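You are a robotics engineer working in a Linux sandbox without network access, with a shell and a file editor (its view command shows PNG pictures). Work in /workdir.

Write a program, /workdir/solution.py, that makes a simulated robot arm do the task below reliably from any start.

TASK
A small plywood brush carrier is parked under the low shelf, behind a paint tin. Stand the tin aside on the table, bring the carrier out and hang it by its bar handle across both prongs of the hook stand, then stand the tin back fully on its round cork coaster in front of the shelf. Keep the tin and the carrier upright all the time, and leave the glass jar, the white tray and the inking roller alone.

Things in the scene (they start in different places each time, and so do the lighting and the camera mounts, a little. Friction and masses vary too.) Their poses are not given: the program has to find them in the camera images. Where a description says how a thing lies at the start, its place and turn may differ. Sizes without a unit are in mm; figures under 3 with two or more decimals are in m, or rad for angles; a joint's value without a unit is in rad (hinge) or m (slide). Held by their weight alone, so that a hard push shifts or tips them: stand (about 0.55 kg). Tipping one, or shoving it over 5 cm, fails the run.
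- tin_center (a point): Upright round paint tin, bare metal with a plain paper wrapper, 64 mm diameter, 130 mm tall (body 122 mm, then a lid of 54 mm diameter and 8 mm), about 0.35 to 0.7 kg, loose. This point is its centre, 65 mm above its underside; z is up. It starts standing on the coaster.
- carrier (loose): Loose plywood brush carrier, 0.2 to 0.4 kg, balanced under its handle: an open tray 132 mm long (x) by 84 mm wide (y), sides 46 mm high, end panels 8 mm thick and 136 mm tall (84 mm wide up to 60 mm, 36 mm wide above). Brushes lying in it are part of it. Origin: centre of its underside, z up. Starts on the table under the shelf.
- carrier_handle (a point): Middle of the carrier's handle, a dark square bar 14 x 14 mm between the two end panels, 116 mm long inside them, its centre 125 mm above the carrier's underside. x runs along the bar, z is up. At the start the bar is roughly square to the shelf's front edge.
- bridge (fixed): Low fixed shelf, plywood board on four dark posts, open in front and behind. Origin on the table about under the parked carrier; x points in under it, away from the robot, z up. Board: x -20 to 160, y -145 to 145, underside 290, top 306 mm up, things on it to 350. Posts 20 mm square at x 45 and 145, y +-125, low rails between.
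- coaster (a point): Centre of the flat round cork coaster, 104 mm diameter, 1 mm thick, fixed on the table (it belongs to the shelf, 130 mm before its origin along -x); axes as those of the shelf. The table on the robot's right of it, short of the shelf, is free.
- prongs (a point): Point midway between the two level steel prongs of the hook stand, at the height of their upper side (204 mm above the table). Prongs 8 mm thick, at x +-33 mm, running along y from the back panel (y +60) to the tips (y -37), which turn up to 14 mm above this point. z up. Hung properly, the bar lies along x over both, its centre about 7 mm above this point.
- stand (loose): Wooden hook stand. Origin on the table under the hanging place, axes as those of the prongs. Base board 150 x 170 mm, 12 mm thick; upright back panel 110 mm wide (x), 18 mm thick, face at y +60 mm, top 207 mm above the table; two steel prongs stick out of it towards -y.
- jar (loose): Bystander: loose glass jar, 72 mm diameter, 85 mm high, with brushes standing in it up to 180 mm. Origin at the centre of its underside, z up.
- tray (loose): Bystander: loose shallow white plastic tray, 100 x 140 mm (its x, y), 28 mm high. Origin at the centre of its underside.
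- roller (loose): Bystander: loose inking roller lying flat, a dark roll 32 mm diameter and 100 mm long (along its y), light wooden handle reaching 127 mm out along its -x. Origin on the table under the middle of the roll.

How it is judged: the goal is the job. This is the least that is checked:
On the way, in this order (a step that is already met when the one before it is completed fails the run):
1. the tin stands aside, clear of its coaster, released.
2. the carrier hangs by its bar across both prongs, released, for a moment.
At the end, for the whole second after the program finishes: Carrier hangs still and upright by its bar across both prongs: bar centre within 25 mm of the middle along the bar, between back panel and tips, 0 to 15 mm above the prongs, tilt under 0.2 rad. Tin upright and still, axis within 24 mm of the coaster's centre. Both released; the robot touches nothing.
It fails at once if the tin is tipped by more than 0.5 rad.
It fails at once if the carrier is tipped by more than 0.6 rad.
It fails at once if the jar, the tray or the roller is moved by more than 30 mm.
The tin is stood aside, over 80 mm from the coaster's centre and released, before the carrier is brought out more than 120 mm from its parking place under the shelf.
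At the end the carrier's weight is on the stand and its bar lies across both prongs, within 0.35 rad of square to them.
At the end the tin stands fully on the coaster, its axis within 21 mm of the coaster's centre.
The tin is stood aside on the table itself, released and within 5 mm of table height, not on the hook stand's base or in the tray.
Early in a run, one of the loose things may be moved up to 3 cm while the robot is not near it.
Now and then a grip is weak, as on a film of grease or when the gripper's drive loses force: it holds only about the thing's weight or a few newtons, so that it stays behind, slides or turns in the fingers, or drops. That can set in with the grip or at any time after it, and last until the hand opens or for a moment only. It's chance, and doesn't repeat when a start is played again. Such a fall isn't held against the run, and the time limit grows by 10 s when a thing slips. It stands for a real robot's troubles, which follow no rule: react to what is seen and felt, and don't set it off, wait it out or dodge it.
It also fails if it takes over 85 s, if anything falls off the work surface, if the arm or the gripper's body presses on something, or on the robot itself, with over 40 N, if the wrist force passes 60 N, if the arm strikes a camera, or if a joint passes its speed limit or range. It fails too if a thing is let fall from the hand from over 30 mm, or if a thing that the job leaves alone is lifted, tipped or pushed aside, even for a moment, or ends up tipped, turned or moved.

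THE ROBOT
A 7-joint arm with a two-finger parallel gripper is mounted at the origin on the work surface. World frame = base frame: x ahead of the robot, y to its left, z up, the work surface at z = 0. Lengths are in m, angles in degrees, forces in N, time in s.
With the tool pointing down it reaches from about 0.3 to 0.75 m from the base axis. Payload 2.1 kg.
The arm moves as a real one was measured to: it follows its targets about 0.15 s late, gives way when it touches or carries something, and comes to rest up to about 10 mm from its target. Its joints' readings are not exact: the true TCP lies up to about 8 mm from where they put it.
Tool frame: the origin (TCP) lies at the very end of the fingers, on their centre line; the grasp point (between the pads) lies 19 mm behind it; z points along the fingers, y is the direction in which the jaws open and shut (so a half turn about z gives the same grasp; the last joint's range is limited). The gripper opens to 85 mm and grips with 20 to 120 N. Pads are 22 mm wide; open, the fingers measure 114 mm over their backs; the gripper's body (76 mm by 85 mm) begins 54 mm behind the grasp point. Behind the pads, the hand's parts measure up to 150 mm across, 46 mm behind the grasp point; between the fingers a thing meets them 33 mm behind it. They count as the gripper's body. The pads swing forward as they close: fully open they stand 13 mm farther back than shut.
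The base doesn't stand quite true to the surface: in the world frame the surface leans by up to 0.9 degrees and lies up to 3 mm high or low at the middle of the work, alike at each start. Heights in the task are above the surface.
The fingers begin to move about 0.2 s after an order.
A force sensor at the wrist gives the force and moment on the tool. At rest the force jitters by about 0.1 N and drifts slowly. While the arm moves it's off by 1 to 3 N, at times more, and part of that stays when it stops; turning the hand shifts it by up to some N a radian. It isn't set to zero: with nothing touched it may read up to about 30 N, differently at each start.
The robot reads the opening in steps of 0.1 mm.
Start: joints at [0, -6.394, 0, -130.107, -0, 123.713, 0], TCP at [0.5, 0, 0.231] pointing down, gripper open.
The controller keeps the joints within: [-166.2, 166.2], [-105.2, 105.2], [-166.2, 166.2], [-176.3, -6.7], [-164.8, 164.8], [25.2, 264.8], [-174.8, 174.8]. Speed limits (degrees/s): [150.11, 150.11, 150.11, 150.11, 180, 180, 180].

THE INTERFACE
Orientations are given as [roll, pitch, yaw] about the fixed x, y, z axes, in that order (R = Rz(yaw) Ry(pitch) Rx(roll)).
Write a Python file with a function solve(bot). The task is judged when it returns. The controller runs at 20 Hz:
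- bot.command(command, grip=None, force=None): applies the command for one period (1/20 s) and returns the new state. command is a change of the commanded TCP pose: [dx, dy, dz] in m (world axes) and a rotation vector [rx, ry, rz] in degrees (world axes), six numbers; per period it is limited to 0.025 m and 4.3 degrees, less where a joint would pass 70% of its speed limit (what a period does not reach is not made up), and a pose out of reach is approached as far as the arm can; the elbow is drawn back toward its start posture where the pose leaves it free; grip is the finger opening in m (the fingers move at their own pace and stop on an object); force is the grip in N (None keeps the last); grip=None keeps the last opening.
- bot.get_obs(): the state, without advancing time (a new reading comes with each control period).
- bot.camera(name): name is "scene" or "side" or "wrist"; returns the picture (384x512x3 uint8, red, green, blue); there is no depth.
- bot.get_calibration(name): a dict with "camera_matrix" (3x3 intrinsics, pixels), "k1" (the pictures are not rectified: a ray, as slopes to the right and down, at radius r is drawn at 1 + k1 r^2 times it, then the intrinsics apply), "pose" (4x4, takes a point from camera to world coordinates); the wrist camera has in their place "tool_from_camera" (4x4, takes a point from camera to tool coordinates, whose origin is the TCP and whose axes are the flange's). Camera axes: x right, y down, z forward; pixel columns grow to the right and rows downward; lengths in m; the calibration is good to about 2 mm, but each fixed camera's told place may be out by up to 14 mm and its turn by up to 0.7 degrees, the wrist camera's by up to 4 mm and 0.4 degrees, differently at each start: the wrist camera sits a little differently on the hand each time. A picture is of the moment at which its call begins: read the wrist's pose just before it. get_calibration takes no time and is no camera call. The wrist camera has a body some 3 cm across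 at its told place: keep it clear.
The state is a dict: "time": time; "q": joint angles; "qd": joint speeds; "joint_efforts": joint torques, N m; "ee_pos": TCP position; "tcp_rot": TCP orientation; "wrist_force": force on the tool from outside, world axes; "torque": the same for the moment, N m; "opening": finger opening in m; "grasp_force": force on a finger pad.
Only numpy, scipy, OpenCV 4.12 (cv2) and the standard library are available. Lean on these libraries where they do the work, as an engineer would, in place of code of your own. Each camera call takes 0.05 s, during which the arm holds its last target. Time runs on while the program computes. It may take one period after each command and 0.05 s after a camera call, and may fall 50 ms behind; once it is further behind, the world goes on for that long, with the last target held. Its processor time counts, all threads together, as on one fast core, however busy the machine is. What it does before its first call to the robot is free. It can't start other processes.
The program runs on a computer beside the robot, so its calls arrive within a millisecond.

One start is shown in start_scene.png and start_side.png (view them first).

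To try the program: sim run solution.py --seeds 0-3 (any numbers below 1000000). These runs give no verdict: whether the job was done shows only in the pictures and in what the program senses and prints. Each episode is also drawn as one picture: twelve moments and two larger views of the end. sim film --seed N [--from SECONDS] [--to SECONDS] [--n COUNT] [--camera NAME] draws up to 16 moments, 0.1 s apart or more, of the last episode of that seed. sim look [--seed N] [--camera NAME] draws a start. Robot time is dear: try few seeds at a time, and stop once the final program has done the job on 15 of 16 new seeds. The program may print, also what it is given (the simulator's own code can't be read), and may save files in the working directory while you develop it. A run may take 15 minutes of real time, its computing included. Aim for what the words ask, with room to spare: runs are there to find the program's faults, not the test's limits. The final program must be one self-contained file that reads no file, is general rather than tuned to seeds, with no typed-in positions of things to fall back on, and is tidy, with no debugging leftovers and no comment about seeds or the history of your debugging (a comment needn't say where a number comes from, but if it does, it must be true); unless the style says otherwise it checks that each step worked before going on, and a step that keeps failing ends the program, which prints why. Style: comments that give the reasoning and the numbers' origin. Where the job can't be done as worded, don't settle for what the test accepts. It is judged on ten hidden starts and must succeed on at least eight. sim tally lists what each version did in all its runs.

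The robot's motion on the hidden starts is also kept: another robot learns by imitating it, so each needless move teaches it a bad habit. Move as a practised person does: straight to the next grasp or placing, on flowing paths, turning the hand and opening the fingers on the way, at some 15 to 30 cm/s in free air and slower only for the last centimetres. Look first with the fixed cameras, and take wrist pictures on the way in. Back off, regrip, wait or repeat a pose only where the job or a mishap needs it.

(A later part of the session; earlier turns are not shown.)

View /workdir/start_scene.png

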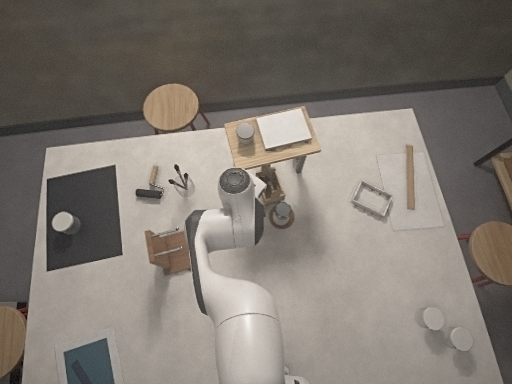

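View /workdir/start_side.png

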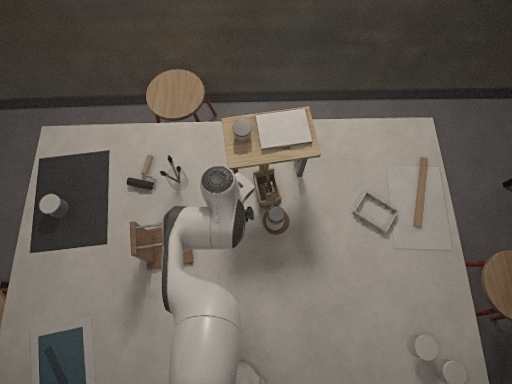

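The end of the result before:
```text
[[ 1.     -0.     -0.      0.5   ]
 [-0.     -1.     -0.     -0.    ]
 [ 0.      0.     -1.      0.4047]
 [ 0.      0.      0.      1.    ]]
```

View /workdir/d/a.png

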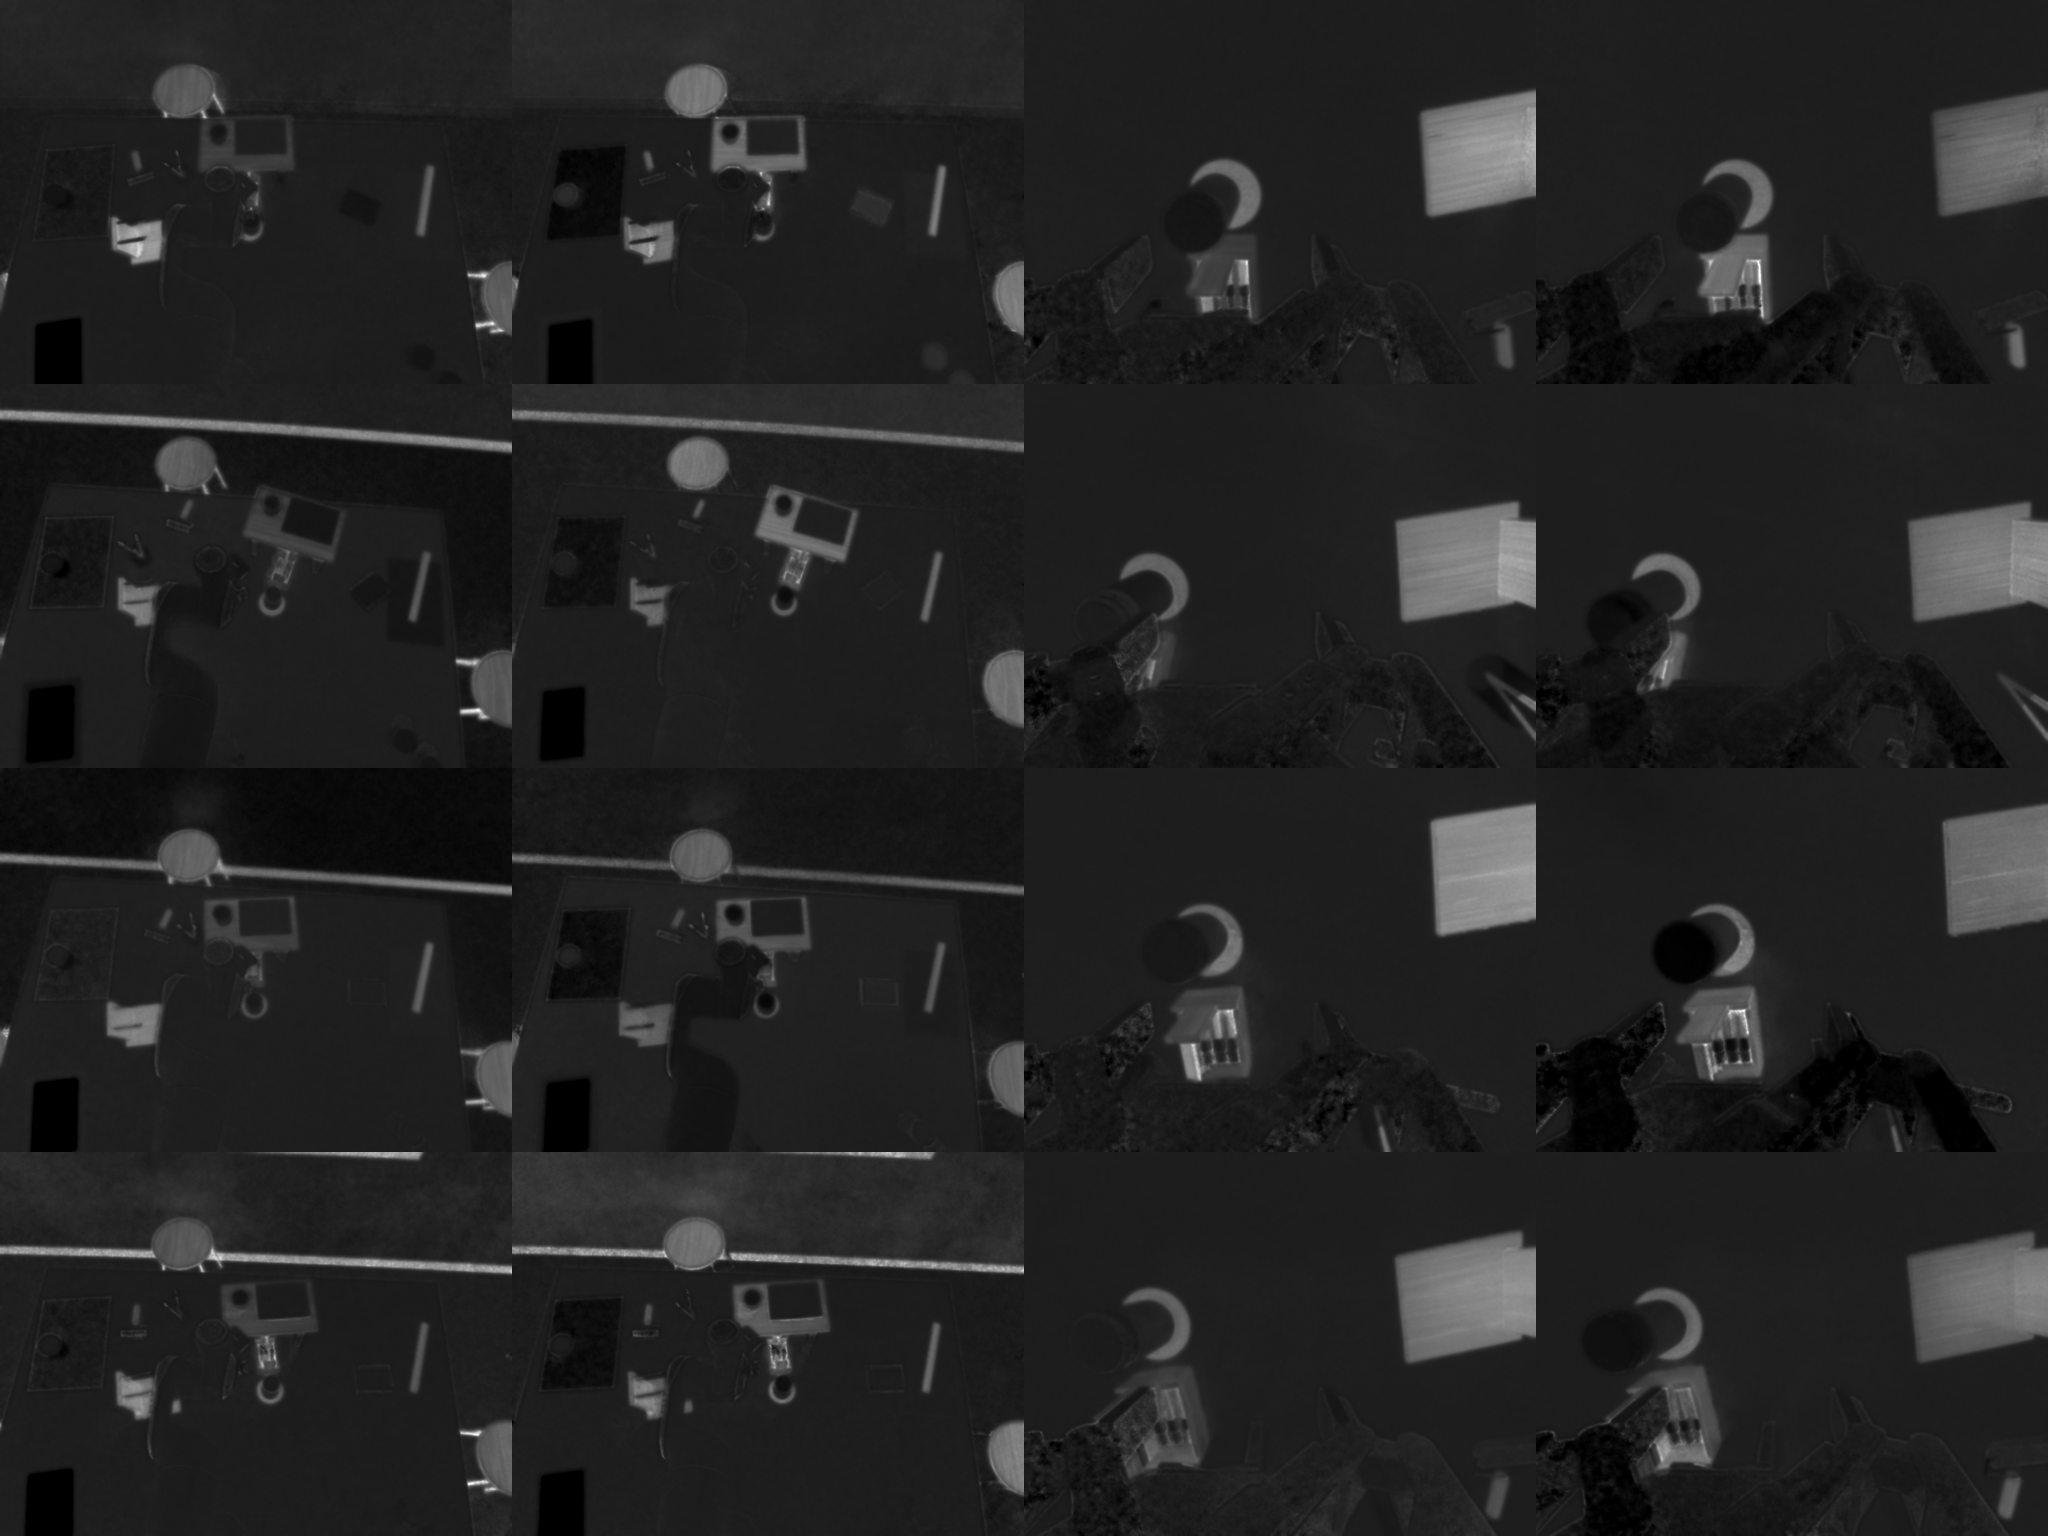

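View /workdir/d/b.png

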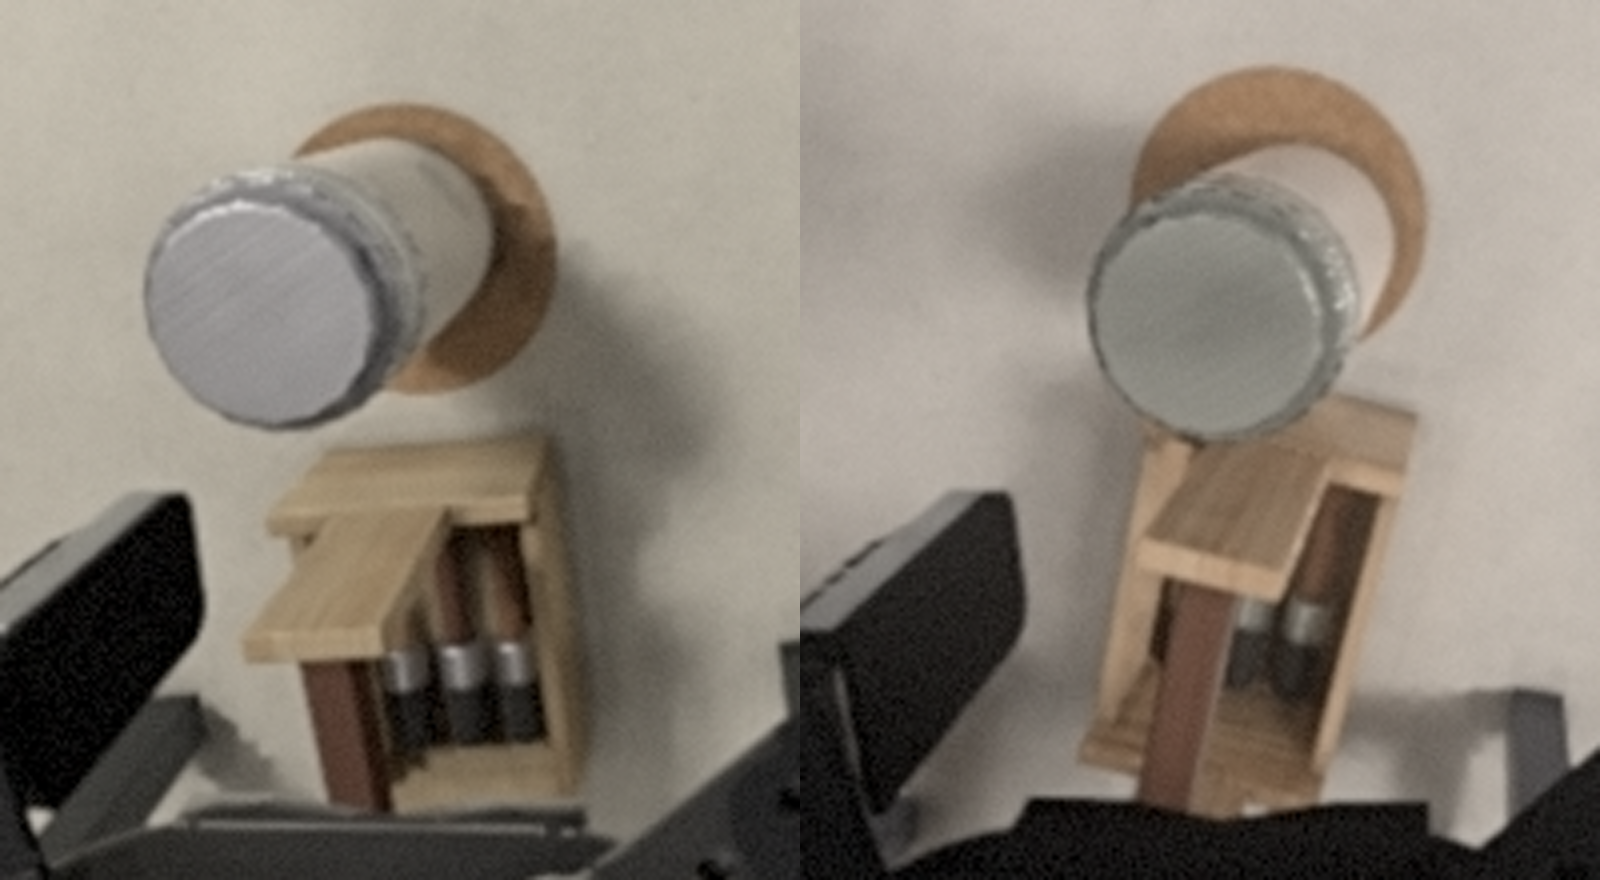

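```bash
cd /workdir; cat > vis.py <<'E'
import itertools
from collections import deque

import cv2
import numpy as np
from scipy.optimize import least_squares
from scipy.spatial.transform import Rotation

cv2.setNumThreads(1)
MM = 1e-3
DEG = np.pi / 180


# ---------------------------------------------------------------- geometry
# A thing's pose is [x, y, z, yaw, pitch, roll] of its origin, in m and rad.

def rotation(pose):
    return Rotation.from_euler("ZYX", pose[3:6]).as_matrix()


def matrix(pose):
    m = np.eye(4)
    m[:3, :3], m[:3, 3] = rotation(pose), pose[:3]
    return m


def pose_of(m):
    return np.r_[m[:3, 3], Rotation.from_matrix(m[:3, :3]).as_euler("ZYX")]


def point(pose, x=0.0, y=0.0, z=0.0):
    """World position of a point given in a thing's frame."""
    return pose[:3] + rotation(pose) @ (x, y, z)


def unit(v):
    return v / (np.linalg.norm(v, axis=-1, keepdims=True) + 1e-12)


def ring(radius, z, count):
    """Points, tangents and outward normals of a level circle."""
    a = np.linspace(0, 2 * np.pi, count, endpoint=False)
    out = np.c_[np.cos(a), np.sin(a), 0 * a]
    return radius * out + (0, 0, z), np.cross(out, (0, 0, 1)), out


# ------------------------------------------------------------------ models
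# edges(eye) gives the edge points seen from `eye`, their tangents, and whether
# each is on the outline of a wooden or cork thing. On such an outline the
# thing lies on the side that tangent x line of sight points to.

class Boxes:
    """A wooden thing made of boxes, each (x0, x1, y0, y1, z0, z1) in mm."""

    def __init__(self, boxes, spacing, bare=()):
        spans = np.array(list(boxes) + list(bare), float).reshape(-1, 3, 2) * MM
        self.low, self.high = spans[..., 0], spans[..., 1]
        self.wooden = len(boxes)
        points, tangents = [], []
        for span, axis in itertools.product(spans, range(3)):
            u, v = np.delete(np.eye(3), axis, 0)
            count = max(1, round(np.ptp(span[axis]) / spacing))
            along = span[axis, 0] + np.ptp(span[axis]) * (np.arange(count) + 0.5) / count
            for a, b in itertools.product(*np.delete(span, axis, 0)):
                p = np.outer(along, np.eye(3)[axis]) + a * u + b * v
                # A true edge has solid in one or three of the four quadrants around it.
                solid = sum(self._inside(p + 0.2 * MM * (i * u + j * v))
                            for i in (-1, 1) for j in (-1, 1))
                points += list(p[solid % 2 == 1])
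                tangents += [np.eye(3)[axis]] * int(np.sum(solid % 2))
        self.points, self.tangents = np.array(points), np.array(tangents)

    def _inside(self, p):
        return ((p[:, None] > self.low) & (p[:, None] < self.high)).all(2).any(1).astype(int)

    def _hits(self, eye, p):
        """Where the ray from eye (0) to p (1) enters each box; inf for a miss."""
        ray = (p - eye)[:, None] + 1e-12
        a, b = (self.low - eye) / ray, (self.high - eye) / ray
        enter, leave = np.minimum(a, b).max(2), np.maximum(a, b).min(2)
        return np.where((enter < leave) & (enter > 0), enter, np.inf)

    def edges(self, eye):
        seen = self._hits(eye, self.points).min(1) > 0.999
        p, t = self.points[seen], self.tangents[seen]
        across = 0.006 * np.cross(t, p - eye)  # 0.006 rad is some 2 pixels
        left, right = (np.isfinite(self._hits(eye, p + s * across)[:, :self.wooden]).any(1)
                       for s in (1, -1))
        return p, np.where((right & ~left)[:, None], -t, t), left != right


class Disc:
    """The coaster."""

    def edges(self, eye):
        p, t, _ = ring(52 * MM, 1 * MM, 72)
        return p, -t, np.ones(len(p), bool)


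class Can:
    """The tin: the rims of its lid and body, its foot and its two flanks."""

    def edges(self, eye):
        radius, shoulder = 32 * MM, 122 * MM
        lid, lid_t, _ = ring(27 * MM, 130 * MM, 48)
        rim, rim_t, _ = ring(radius, shoulder, 48)
        foot, foot_t, out = ring(radius, 0, 48)
        behind_lid = rim + (eye - rim) * 8 * MM / (eye[2] - shoulder)
        clear = np.hypot(*behind_lid[:, :2].T) > 27 * MM
        facing = out @ eye > radius
        points, tangents = [lid, rim[clear], foot[facing]], [lid_t, rim_t[clear], foot_t[facing]]
        distance = np.hypot(*eye[:2])
        if distance > 1.2 * radius:
            z = np.linspace(0.05, 0.95, 12) * shoulder
            for side in (-1, 1):
                a = np.arctan2(eye[1], eye[0]) + side * np.arccos(radius / distance)
                points.append(np.c_[0 * z + radius * np.cos(a), 0 * z + radius * np.sin(a), z])
                tangents.append(np.tile((0.0, 0.0, 1.0), (len(z), 1)))
        points = np.vstack(points)
        return points, np.vstack(tangents), np.zeros(len(points), bool)


TIN, COASTER = Can(), Disc()
SHELF = Boxes([(-20, 160, -145, 145, 290, 306)], 12 * MM)
CARRIER = Boxes([(-58, 58, -42, 42, 0, 6), (-58, 58, -42, -36, 6, 46), (-58, 58, 36, 42, 6, 46),
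                 (-66, -58, -42, 42, 0, 60), (-66, -58, -18, 18, 60, 136),
                 (58, 66, -42, 42, 0, 60), (58, 66, -18, 18, 60, 136),
                 (-58, 58, -7, 7, 118, 132)], 6 * MM)
STAND = Boxes([(-75, 75, -90, 80, 0, 12), (-55, 55, 60, 78, 12, 207)], 9 * MM,
              bare=[(-37, -29, -37, 60, 196, 204), (29, 37, -37, 60, 196, 204)])


# ------------------------------------------------------------------ vision

LOG = np.log(np.arange(256, dtype=np.float32) + 8)  # + 8 quiets the noise in the dark


class View:
    """One picture and the place it was taken from.

    Its channels are log(R/G), log(G/B) and log brightness. The two ratios do not
    change in shadow, and their sum, the warmth, is high on wood and cork only.
    """

    def __init__(self, image, calibration, tool=None):
        self.k, self.k1 = np.asarray(calibration["camera_matrix"]), calibration["k1"]
        self.tool = tool
        self.frame = np.asarray(calibration["pose"] if tool is None
                                else tool @ calibration["tool_from_camera"])
        mix = np.float32([[1, -1, 0], [0, 1, -1], [1 / 3, 1 / 3, 1 / 3]])
        self.colour = cv2.transform(cv2.GaussianBlur(cv2.LUT(image, LOG), (0, 0), 0.8), mix)
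        self.colour[..., :2] -= np.median(self.colour[::8, ::8, :2], axis=(0, 1))
        free = np.zeros(image.shape[:2], np.uint8)
        free[4:-4, 4:-4] = 1
        if tool is not None:
            free[self._hand()] = 0
        self.free = free

    def _hand(self):
        """The gripper in a wrist picture: dark, colourless and joined to the lower border."""
        light = self.colour[..., 2] - np.percentile(self.colour[::8, ::8, 2], 70)
        dark = np.uint8((light < -0.6) & (self.colour[..., 0] < 0.15) & (self.colour[..., 1] < 0.2))
        dark[:220] = 0  # the fingertips reach up to about row 230
        _, labels = cv2.connectedComponents(cv2.morphologyEx(dark, cv2.MORPH_OPEN, np.ones((3, 3))))
        hand = (dark > 0) & np.isin(labels, labels[-2][labels[-2] > 0])
        return cv2.dilate(np.uint8(hand), np.ones((11, 11))) > 0

    def project(self, p):
        c = (p - self.frame[:3, 3]) @ self.frame[:3, :3]
        s = c[..., :2] / np.maximum(c[..., 2:], 0.01)
        r2 = np.minimum(s[..., :1] ** 2 + s[..., 1:] ** 2, 4)
        return s * (1 + self.k1 * r2) * self.k.diagonal()[:2] + self.k[:2, 2]

    def sample(self, uv, image=None):
        return cv2.remap(self.colour if image is None else image, np.float32(uv), None,
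                         cv2.INTER_LINEAR, borderMode=cv2.BORDER_CONSTANT)

    def edges(self, model, pose):
        """A model's visible edge points (own frame), their pixels, image normals and outline flags."""
        r = rotation(pose)
        p, t, outline = model.edges((self.frame[:3, 3] - pose[:3]) @ r)
        uv = self.project(p @ r.T + pose[:3])
        along = unit(self.project((p + MM * t) @ r.T + pose[:3]) - uv)
        return p, uv, np.c_[along[:, 1], -along[:, 0]], outline


def contrast(step, outline):
    """How clear an edge is, from the colour step across it: about 1 for a plain one."""
    warmth = step[..., 0] + step[..., 1]
    any_step = np.sqrt(2 * step[..., 0] ** 2 + 2 * step[..., 1] ** 2 + 0.5 * step[..., 2] ** 2)
    return np.where(outline, np.maximum(warmth, 0) / 0.08, any_step / 0.08)


def search(views, model, guess, reach, step, turns=(0.0,)):
    """Try a grid of places and turns about a guess, pausing (yield) after each turn."""
    line = np.arange(-reach, reach + step / 2, step)
    shifts = np.array([(x, y, 0) for x in line for y in line if np.hypot(x, y) <= reach + step / 2])
    best, best_score = guess, -1
    for turn in turns:
        pose = guess + (0, 0, 0, turn, 0, 0)
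        score = 0
        for view in views:
            p, _, normal, outline = view.edges(model, pose)
            few = slice(None, None, len(p) // 100 + 1)
            world = p[few] @ rotation(pose).T + pose[:3]
            uv = view.project(world + shifts[:, None])
            # Sample far enough to either side that no edge slips between grid places.
            pixels = step * view.k[0, 0] / np.linalg.norm(world - view.frame[:3, 3], axis=1)
            gap = normal[few] * np.maximum(1.2, 0.6 * pixels)[:, None]
            clear = contrast(view.sample(uv + gap) - view.sample(uv - gap), outline[few])
            clear = np.where(view.sample(uv, view.free) > 0, np.tanh(0.6 * clear), 0.1)
            score = score + clear.mean(1)
        if score.max() > best_score:
            best, best_score = pose + np.r_[shifts[score.argmax()], 0, 0, 0], score.max()
        yield
    return best


def match(view, model, pose, window):
    """For each model edge point in sight, the nearby picture edge along its normal."""
    p, uv, normal, outline = view.edges(model, pose)
    offsets = np.arange(-window - 1, window + 1.1, 0.5)
    lines = uv[:, None] + offsets[:, None] * normal[:, None]
    profile = view.sample(lines)
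    clear = contrast(profile[:, 4:] - profile[:, :-4], outline[:, None])
    offsets = offsets[2:-2]
    peak = np.zeros(clear.shape, bool)
    peak[:, 1:-1] = (clear[:, 1:-1] >= clear[:, :-2]) & (clear[:, 1:-1] > clear[:, 2:])
    pick = (peak * np.sqrt(clear) * np.exp(-0.5 * (offsets / (0.7 * window)) ** 2)).argmax(1)
    strength = (peak * clear)[np.arange(len(p)), pick]
    in_sight = view.sample(lines, view.free).min(1) > 0
    target = uv + offsets[pick, None] * normal
    return p[in_sight], target[in_sight], normal[in_sight], np.minimum(strength, 1)[in_sight]


def refine(views, model, start, spread, windows=(7, 4, 2.5)):
    """Fit the model's edges to the pictures, pausing (yield) after each round.

    `spread` is how far each number of the pose may be from `start`; 0 fixes it.
    Returns the pose, the share of the edge points in sight that lie on a picture
    edge, and their count.
    """
    spread = np.asarray(spread)
    basis = np.diag(spread)[spread > 0]
    x = np.zeros(len(basis))
    for window in windows:
        matches = [match(view, model, start + x @ basis, window) for view in views]
        strength = np.concatenate([m[3] for m in matches])
        if len(strength) < 15:
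            return start, 0.0, 0

        def misses(x):
            pose = start + x @ basis
            r = rotation(pose)
            return np.concatenate([((view.project(p @ r.T + pose[:3]) - target) * normal).sum(1)
                                   for view, (p, target, normal, _) in zip(views, matches)])

        x = least_squares(lambda x: np.r_[strength * misses(x), 2 * x], x, loss="soft_l1",
                          f_scale=0.7, max_nfev=6).x
        yield
    on_edge = (np.abs(misses(x)) < 1.5) & (strength > 0.4)
    return start + x @ basis, on_edge.mean(), int(on_edge.sum())


def finish(job):
    """Run a pausing computation to its end."""
    try:
        while True:
            next(job)
    except StopIteration as end:
        return end.value


def plan_view(view, height):
    """The level plane at `height` within the arm's reach, seen from above in 4 mm cells."""
    x, y = np.meshgrid(np.arange(0.2, 0.95, 4 * MM), np.arange(-0.7, 0.7, 4 * MM), indexing="ij")
    cells = np.dstack([x, y, 0 * x + height])
    return cells, view.sample(view.project(cells))


def largest_patch(cells, mask):
    mask = cv2.morphologyEx(np.uint8(mask), cv2.MORPH_OPEN, np.ones((3, 3)))
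    count, labels, stats, _ = cv2.connectedComponentsWithStats(mask)
    sizes = stats[:, cv2.CC_STAT_AREA]
    return [cells[labels == i] for i in sorted(range(1, count), key=lambda i: -sizes[i])[:3]]
E
cat > dbg.py <<'E'
from vis import *
import pickle,time
np.set_printoptions(precision=4,suppress=True,linewidth=160)
def toolm(o):
    m=np.eye(4);m[:3,:3]=Rotation.from_euler('xyz',o['tcp_rot'],degrees=True).as_matrix();m[:3,3]=o['ee_pos'];return m
def draw(img,view,items,z=2):
    im=img[:,:,::-1].copy(); im[view.free==0]//=2; im[view.free==0,0]+=50
    im=cv2.resize(im,None,fx=z,fy=z,interpolation=cv2.INTER_CUBIC)
    for m,pose in items:
        p,uv,n,o=view.edges(m,pose)
        for a,b,c in zip(uv,n,o):
            q=(a+.5)*z-.5
            if abs(q).max()>5000: continue
            cv2.circle(im,tuple(int(v) for v in np.round(q)),1,(0,255,0) if c else (0,0,255),-1)
    return im
E
cat > t1.py <<'E'
from dbg import *
ims=[];ims2=[]
for s in range(16):
    d=pickle.load(open('d/s%d.pkl'%s,'rb'))
    t=time.process_time()
    V=[View(d[n],d[n+'_c']) for n in('scene','side')]; W=View(d['wrist'],d['wrist_c'],toolm(d['obs']))
    t1=time.process_time()
    cells,c=plan_view(V[1],.306)
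    res=[]
    for P in largest_patch(cells,(c[...,1]>.12)&(c[...,1]>c[...,0]))[:1]:
        g=np.r_[P.mean(0)[:2]-(.06,0),0,0,0,0]
        g=finish(search(V[1:],SHELF,g,.09,.01,np.arange(-40,41,5)*DEG))
        res.append(finish(refine(V,SHELF,g,[.03,.03,0,.2,0,0])))
    sh=res[0][0]
    t2=time.process_time()
    g=np.r_[point(sh,-.13),0,0,0]
    co=finish(refine([W],COASTER,finish(search([W],COASTER,g,.05,.004)),[.02,.02,.002,0,0,0]))
    ti=finish(refine([W],TIN,finish(search([W],TIN,co[0],.045,.003)),[.02,.02,.004,0,0,0]))
    t3=time.process_time()
    cells,c=plan_view(V[1],.1)
    P=largest_patch(cells,(c[...,0]>.17)&(c[...,1]<c[...,0]*1.1))[0]
    g=np.r_[P.mean(0)[:2]-(0,.04),0,0,0,0]
    g=finish(search(V[1:],STAND,g,.08,.01,np.arange(-40,41,8)*DEG))
    st=finish(refine(V,STAND,g,[.03,.03,0,.2,0,0]))
    st2=finish(refine([W],STAND,finish(search([W],STAND,st[0],.04,.005,[-.05,0,.05])),[.03,.03,0.002,.2,0,0]))
    g=np.r_[point(sh),sh[3:]]
    ca=finish(refine(V,CARRIER,finish(search(V,CARRIER,g,.04,.005,np.arange(-16,17,8)*DEG)),[.03,.03,0,.2,0,0]))
    f=lambda r:'%s %.2f %d'%(np.r_[r[0][:3]*1000,r[0][3]/DEG].round(0),r[1],r[2])
    print(s,'sh',f(res[0]),'co',f(co),((co[0][:2]-point(sh,-.13)[:2])*1000).round(),'tin',f(ti),'\n   st',f(st),f(st2),'car rel',f((pose_of(np.linalg.inv(matrix(sh))@matrix(ca[0])),)+ca[1:]),np.diff([t,t1,t2,t3]))
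    ims.append(draw(d['wrist'],W,[(COASTER,co[0]),(TIN,ti[0]),(STAND,st2[0])]))
    ims2.append(draw(d['side'],V[1],[(SHELF,sh),(CARRIER,ca[0]),(STAND,st[0])],3)[240:900,220:1200])
cv2.imwrite('d/a.png',np.vstack([np.hstack([ims[i][100:600] for i in r]) for r in ((0,3),(4,7),(9,12),(14,15))]))
cv2.imwrite('d/b.png',np.vstack([np.hstack([ims2[i] for i in r]) for r in ((0,3),(6,8),(13,14))]))
E
python3 t1.py
```

View /workdir/d/a.png

View /workdir/d/b.png

```text
0 sh [ 647. -208.    0.  -16.] 0.73 151 co [ 543. -179.    1.    0.] 0.71 48 [20. -7.] tin [ 545. -174.    1.    0.] 0.80 103 
   st [556. 297.   0.   7.] 0.65 363 [577. 304.   3.   6.] 0.77 95 car rel [ 1. 16.  0.  2.] 0.72 518 [0.0188 0.0426 0.0272]
1 sh [662. -42.   0.   1.] 0.59 123 co [540. -53.   2.   0.] 0.72 52 [ 8. -9.] tin [538. -64.   2.   0.] 0.80 108 
   st [471. 312.   0.  13.] 0.53 294 [477. 320.   4.  11.] 0.97 85 car rel [-3.  1.  0.  3.] 0.43 297 [0.0154 0.0384 0.0249]
2 sh [ 659. -183.    0.  -12.] 0.57 119 co [ 528. -168.    0.    0.] 0.71 51 [ -4. -11.] tin [ 524. -169.   -4.    0.] 0.83 107 
   st [499. 371.   0.  13.] 0.52 289 [497. 361.   5.  15.] 0.93 71 car rel [ 5. 12.  0. -3.] 0.62 463 [0.0141 0.0402 0.0266]
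3 sh [842. 216.   0.   5.] 0.35 84 co [714. 155.   0.   0.] 0.00 0 [  2. -50.] tin [721. 178.  -0.   0.] 0.76 19 
   st [505. 264.   0.  23.] 0.60 332 [509. 273.   1.  20.] 0.85 111 car rel [-59. -17.   0. -13.] 0.33 223 [0.0122 0.0378 0.0177]
4 sh [ 669. -182.    0.  -14.] 0.72 149 co [ 554. -161.   -0.    0.] 0.79 48 [ 11. -11.] tin [ 561. -171.  -11.    0.] 0.82 69 
   st [497. 281.   0.   8.] 0.58 322 [515. 289.   0.   9.] 0.82 103 car rel [-2. -2.  0. -0.] 0.73 563 [0.0145 0.0353 0.0248]
5 sh [ 631. -132.    0.   -8.] 0.82 171 co [ 505. -116.    0.    0.] 0.68 49 [ 3. -2.] tin [ 496. -105.    2.    0.] 0.80 104 
   st [450. 297.   0.  20.] 0.65 361 [457. 306.   1.  19.] 0.96 105 car rel [-8. -1.  0. -3.] 0.74 522 [0.0147 0.0378 0.0223]
6 sh [ 648. -164.    0.   -1.] 0.81 169 co [ 519. -173.    1.    0.] 0.71 47 [  1. -12.] tin [ 520. -187.   -2.    0.] 0.78 97 
   st [412. 400.   0.  18.] 0.74 411 [412. 397.   4.  18.] 0.86 51 car rel [13.  8.  0. -2.] 0.71 535 [0.0122 0.0358 0.023 ]
7 sh [835. 237.   0.   8.] 0.34 81 co [720. 234.   0.   0.] 0.00 0 [14. 14.] tin [677. 246.  -0.   0.] 0.31 19 
   st [388. 330.   0.  13.] 0.65 360 [403. 332.   5.  14.] 0.89 56 car rel [-10.   2.   0.  12.] 0.42 316 [0.0115 0.0401 0.0163]
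8 sh [639. -69.   0.   7.] 0.54 113 co [507. -78.   1.   0.] 0.68 49 [-3.  6.] tin [498. -80.   3.   0.] 0.84 117 
   st [389. 314.   0.   6.] 0.38 209 [406. 324.   5.  11.] 0.80 52 car rel [17. -5.  0. -7.] 0.42 313 [0.0127 0.0391 0.0235]
9 sh [ 625. -226.    0.   -9.] 0.68 142 co [ 510. -220.    3.    0.] 0.71 51 [ 14. -13.] tin [ 499. -220.    5.    0.] 0.67 65 
   st [409. 351.   0.  18.] 0.72 401 [422. 349.   7.  18.] 1.00 74 car rel [ 5. 16.  0.  0.] 0.64 486 [0.013  0.0383 0.0261]
10 sh [851. 256.   0.   6.] 0.38 92 co [724. 217.   0.   0.] 0.00 0 [  2. -26.] tin [754. 196.   0.   0.] 0.00 0 
   st [457. 324.   0.  23.] 0.52 285 [467. 306.   1.  21.] 0.88 100 car rel [-43. -17.   0.   1.] 0.30 219 [0.0144 0.0368 0.0095]
11 sh [ 616. -199.    0.  -13.] 0.44 92 co [ 495. -162.   -0.    0.] 0.72 52 [5. 7.] tin [ 501. -168.   -5.    0.] 0.85 110 
   st [465. 328.   0.  19.] 0.48 264 [472. 326.   6.  18.] 1.00 86 car rel [-21.  12.   0.  -5.] 0.59 433 [0.0143 0.037  0.0256]
12 sh [ 661. -144.    0.  -11.] 0.62 128 co [ 536. -131.    4.    0.] 0.71 51 [  4. -11.] tin [ 540. -125.    7.    0.] 0.87 81 
   st [394. 289.   0.  16.] 0.50 272 [406. 281.   4.  11.] 0.77 70 car rel [-2. -4.  0. -3.] 0.57 426 [0.0127 0.0357 0.024 ]
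13 sh [838. 237.   0.   3.] 0.38 90 co [730. 241.   0.   0.] 0.00 0 [22. 10.] tin [730. 196.   0.   0.] 0.00 0 
   st [381. 344.   0.  11.] 0.75 403 [395. 353.   6.  11.] 0.97 56 car rel [ 26.  -5.   0. -12.] 0.33 210 [0.0134 0.0374 0.0099]
14 sh [870. 102.   0.  12.] 0.38 78 co [729. 120.   0.   0.] 0.00 0 [-14.  46.] tin [734. 120.  -0.   0.] 0.50 12 
   st [457. 279.   0.  13.] 0.51 282 [467. 278.   9.  12.] 0.75 91 car rel [-18. -39.   0. -23.] 0.25 179 [0.0138 0.0382 0.0171]
15 sh [849. 246.   0.  -4.] 0.45 109 co [722. 228.   0.   0.] 0.00 0 [  2. -26.] tin [673. 239.  -0.   0.] 0.36 24 
   st [426. 321.   0.  20.] 0.63 348 [438. 320.   6.  20.] 0.90 77 car rel [-32. -24.   0.   8.] 0.27 188 [0.0127 0.0392 0.0181]
```

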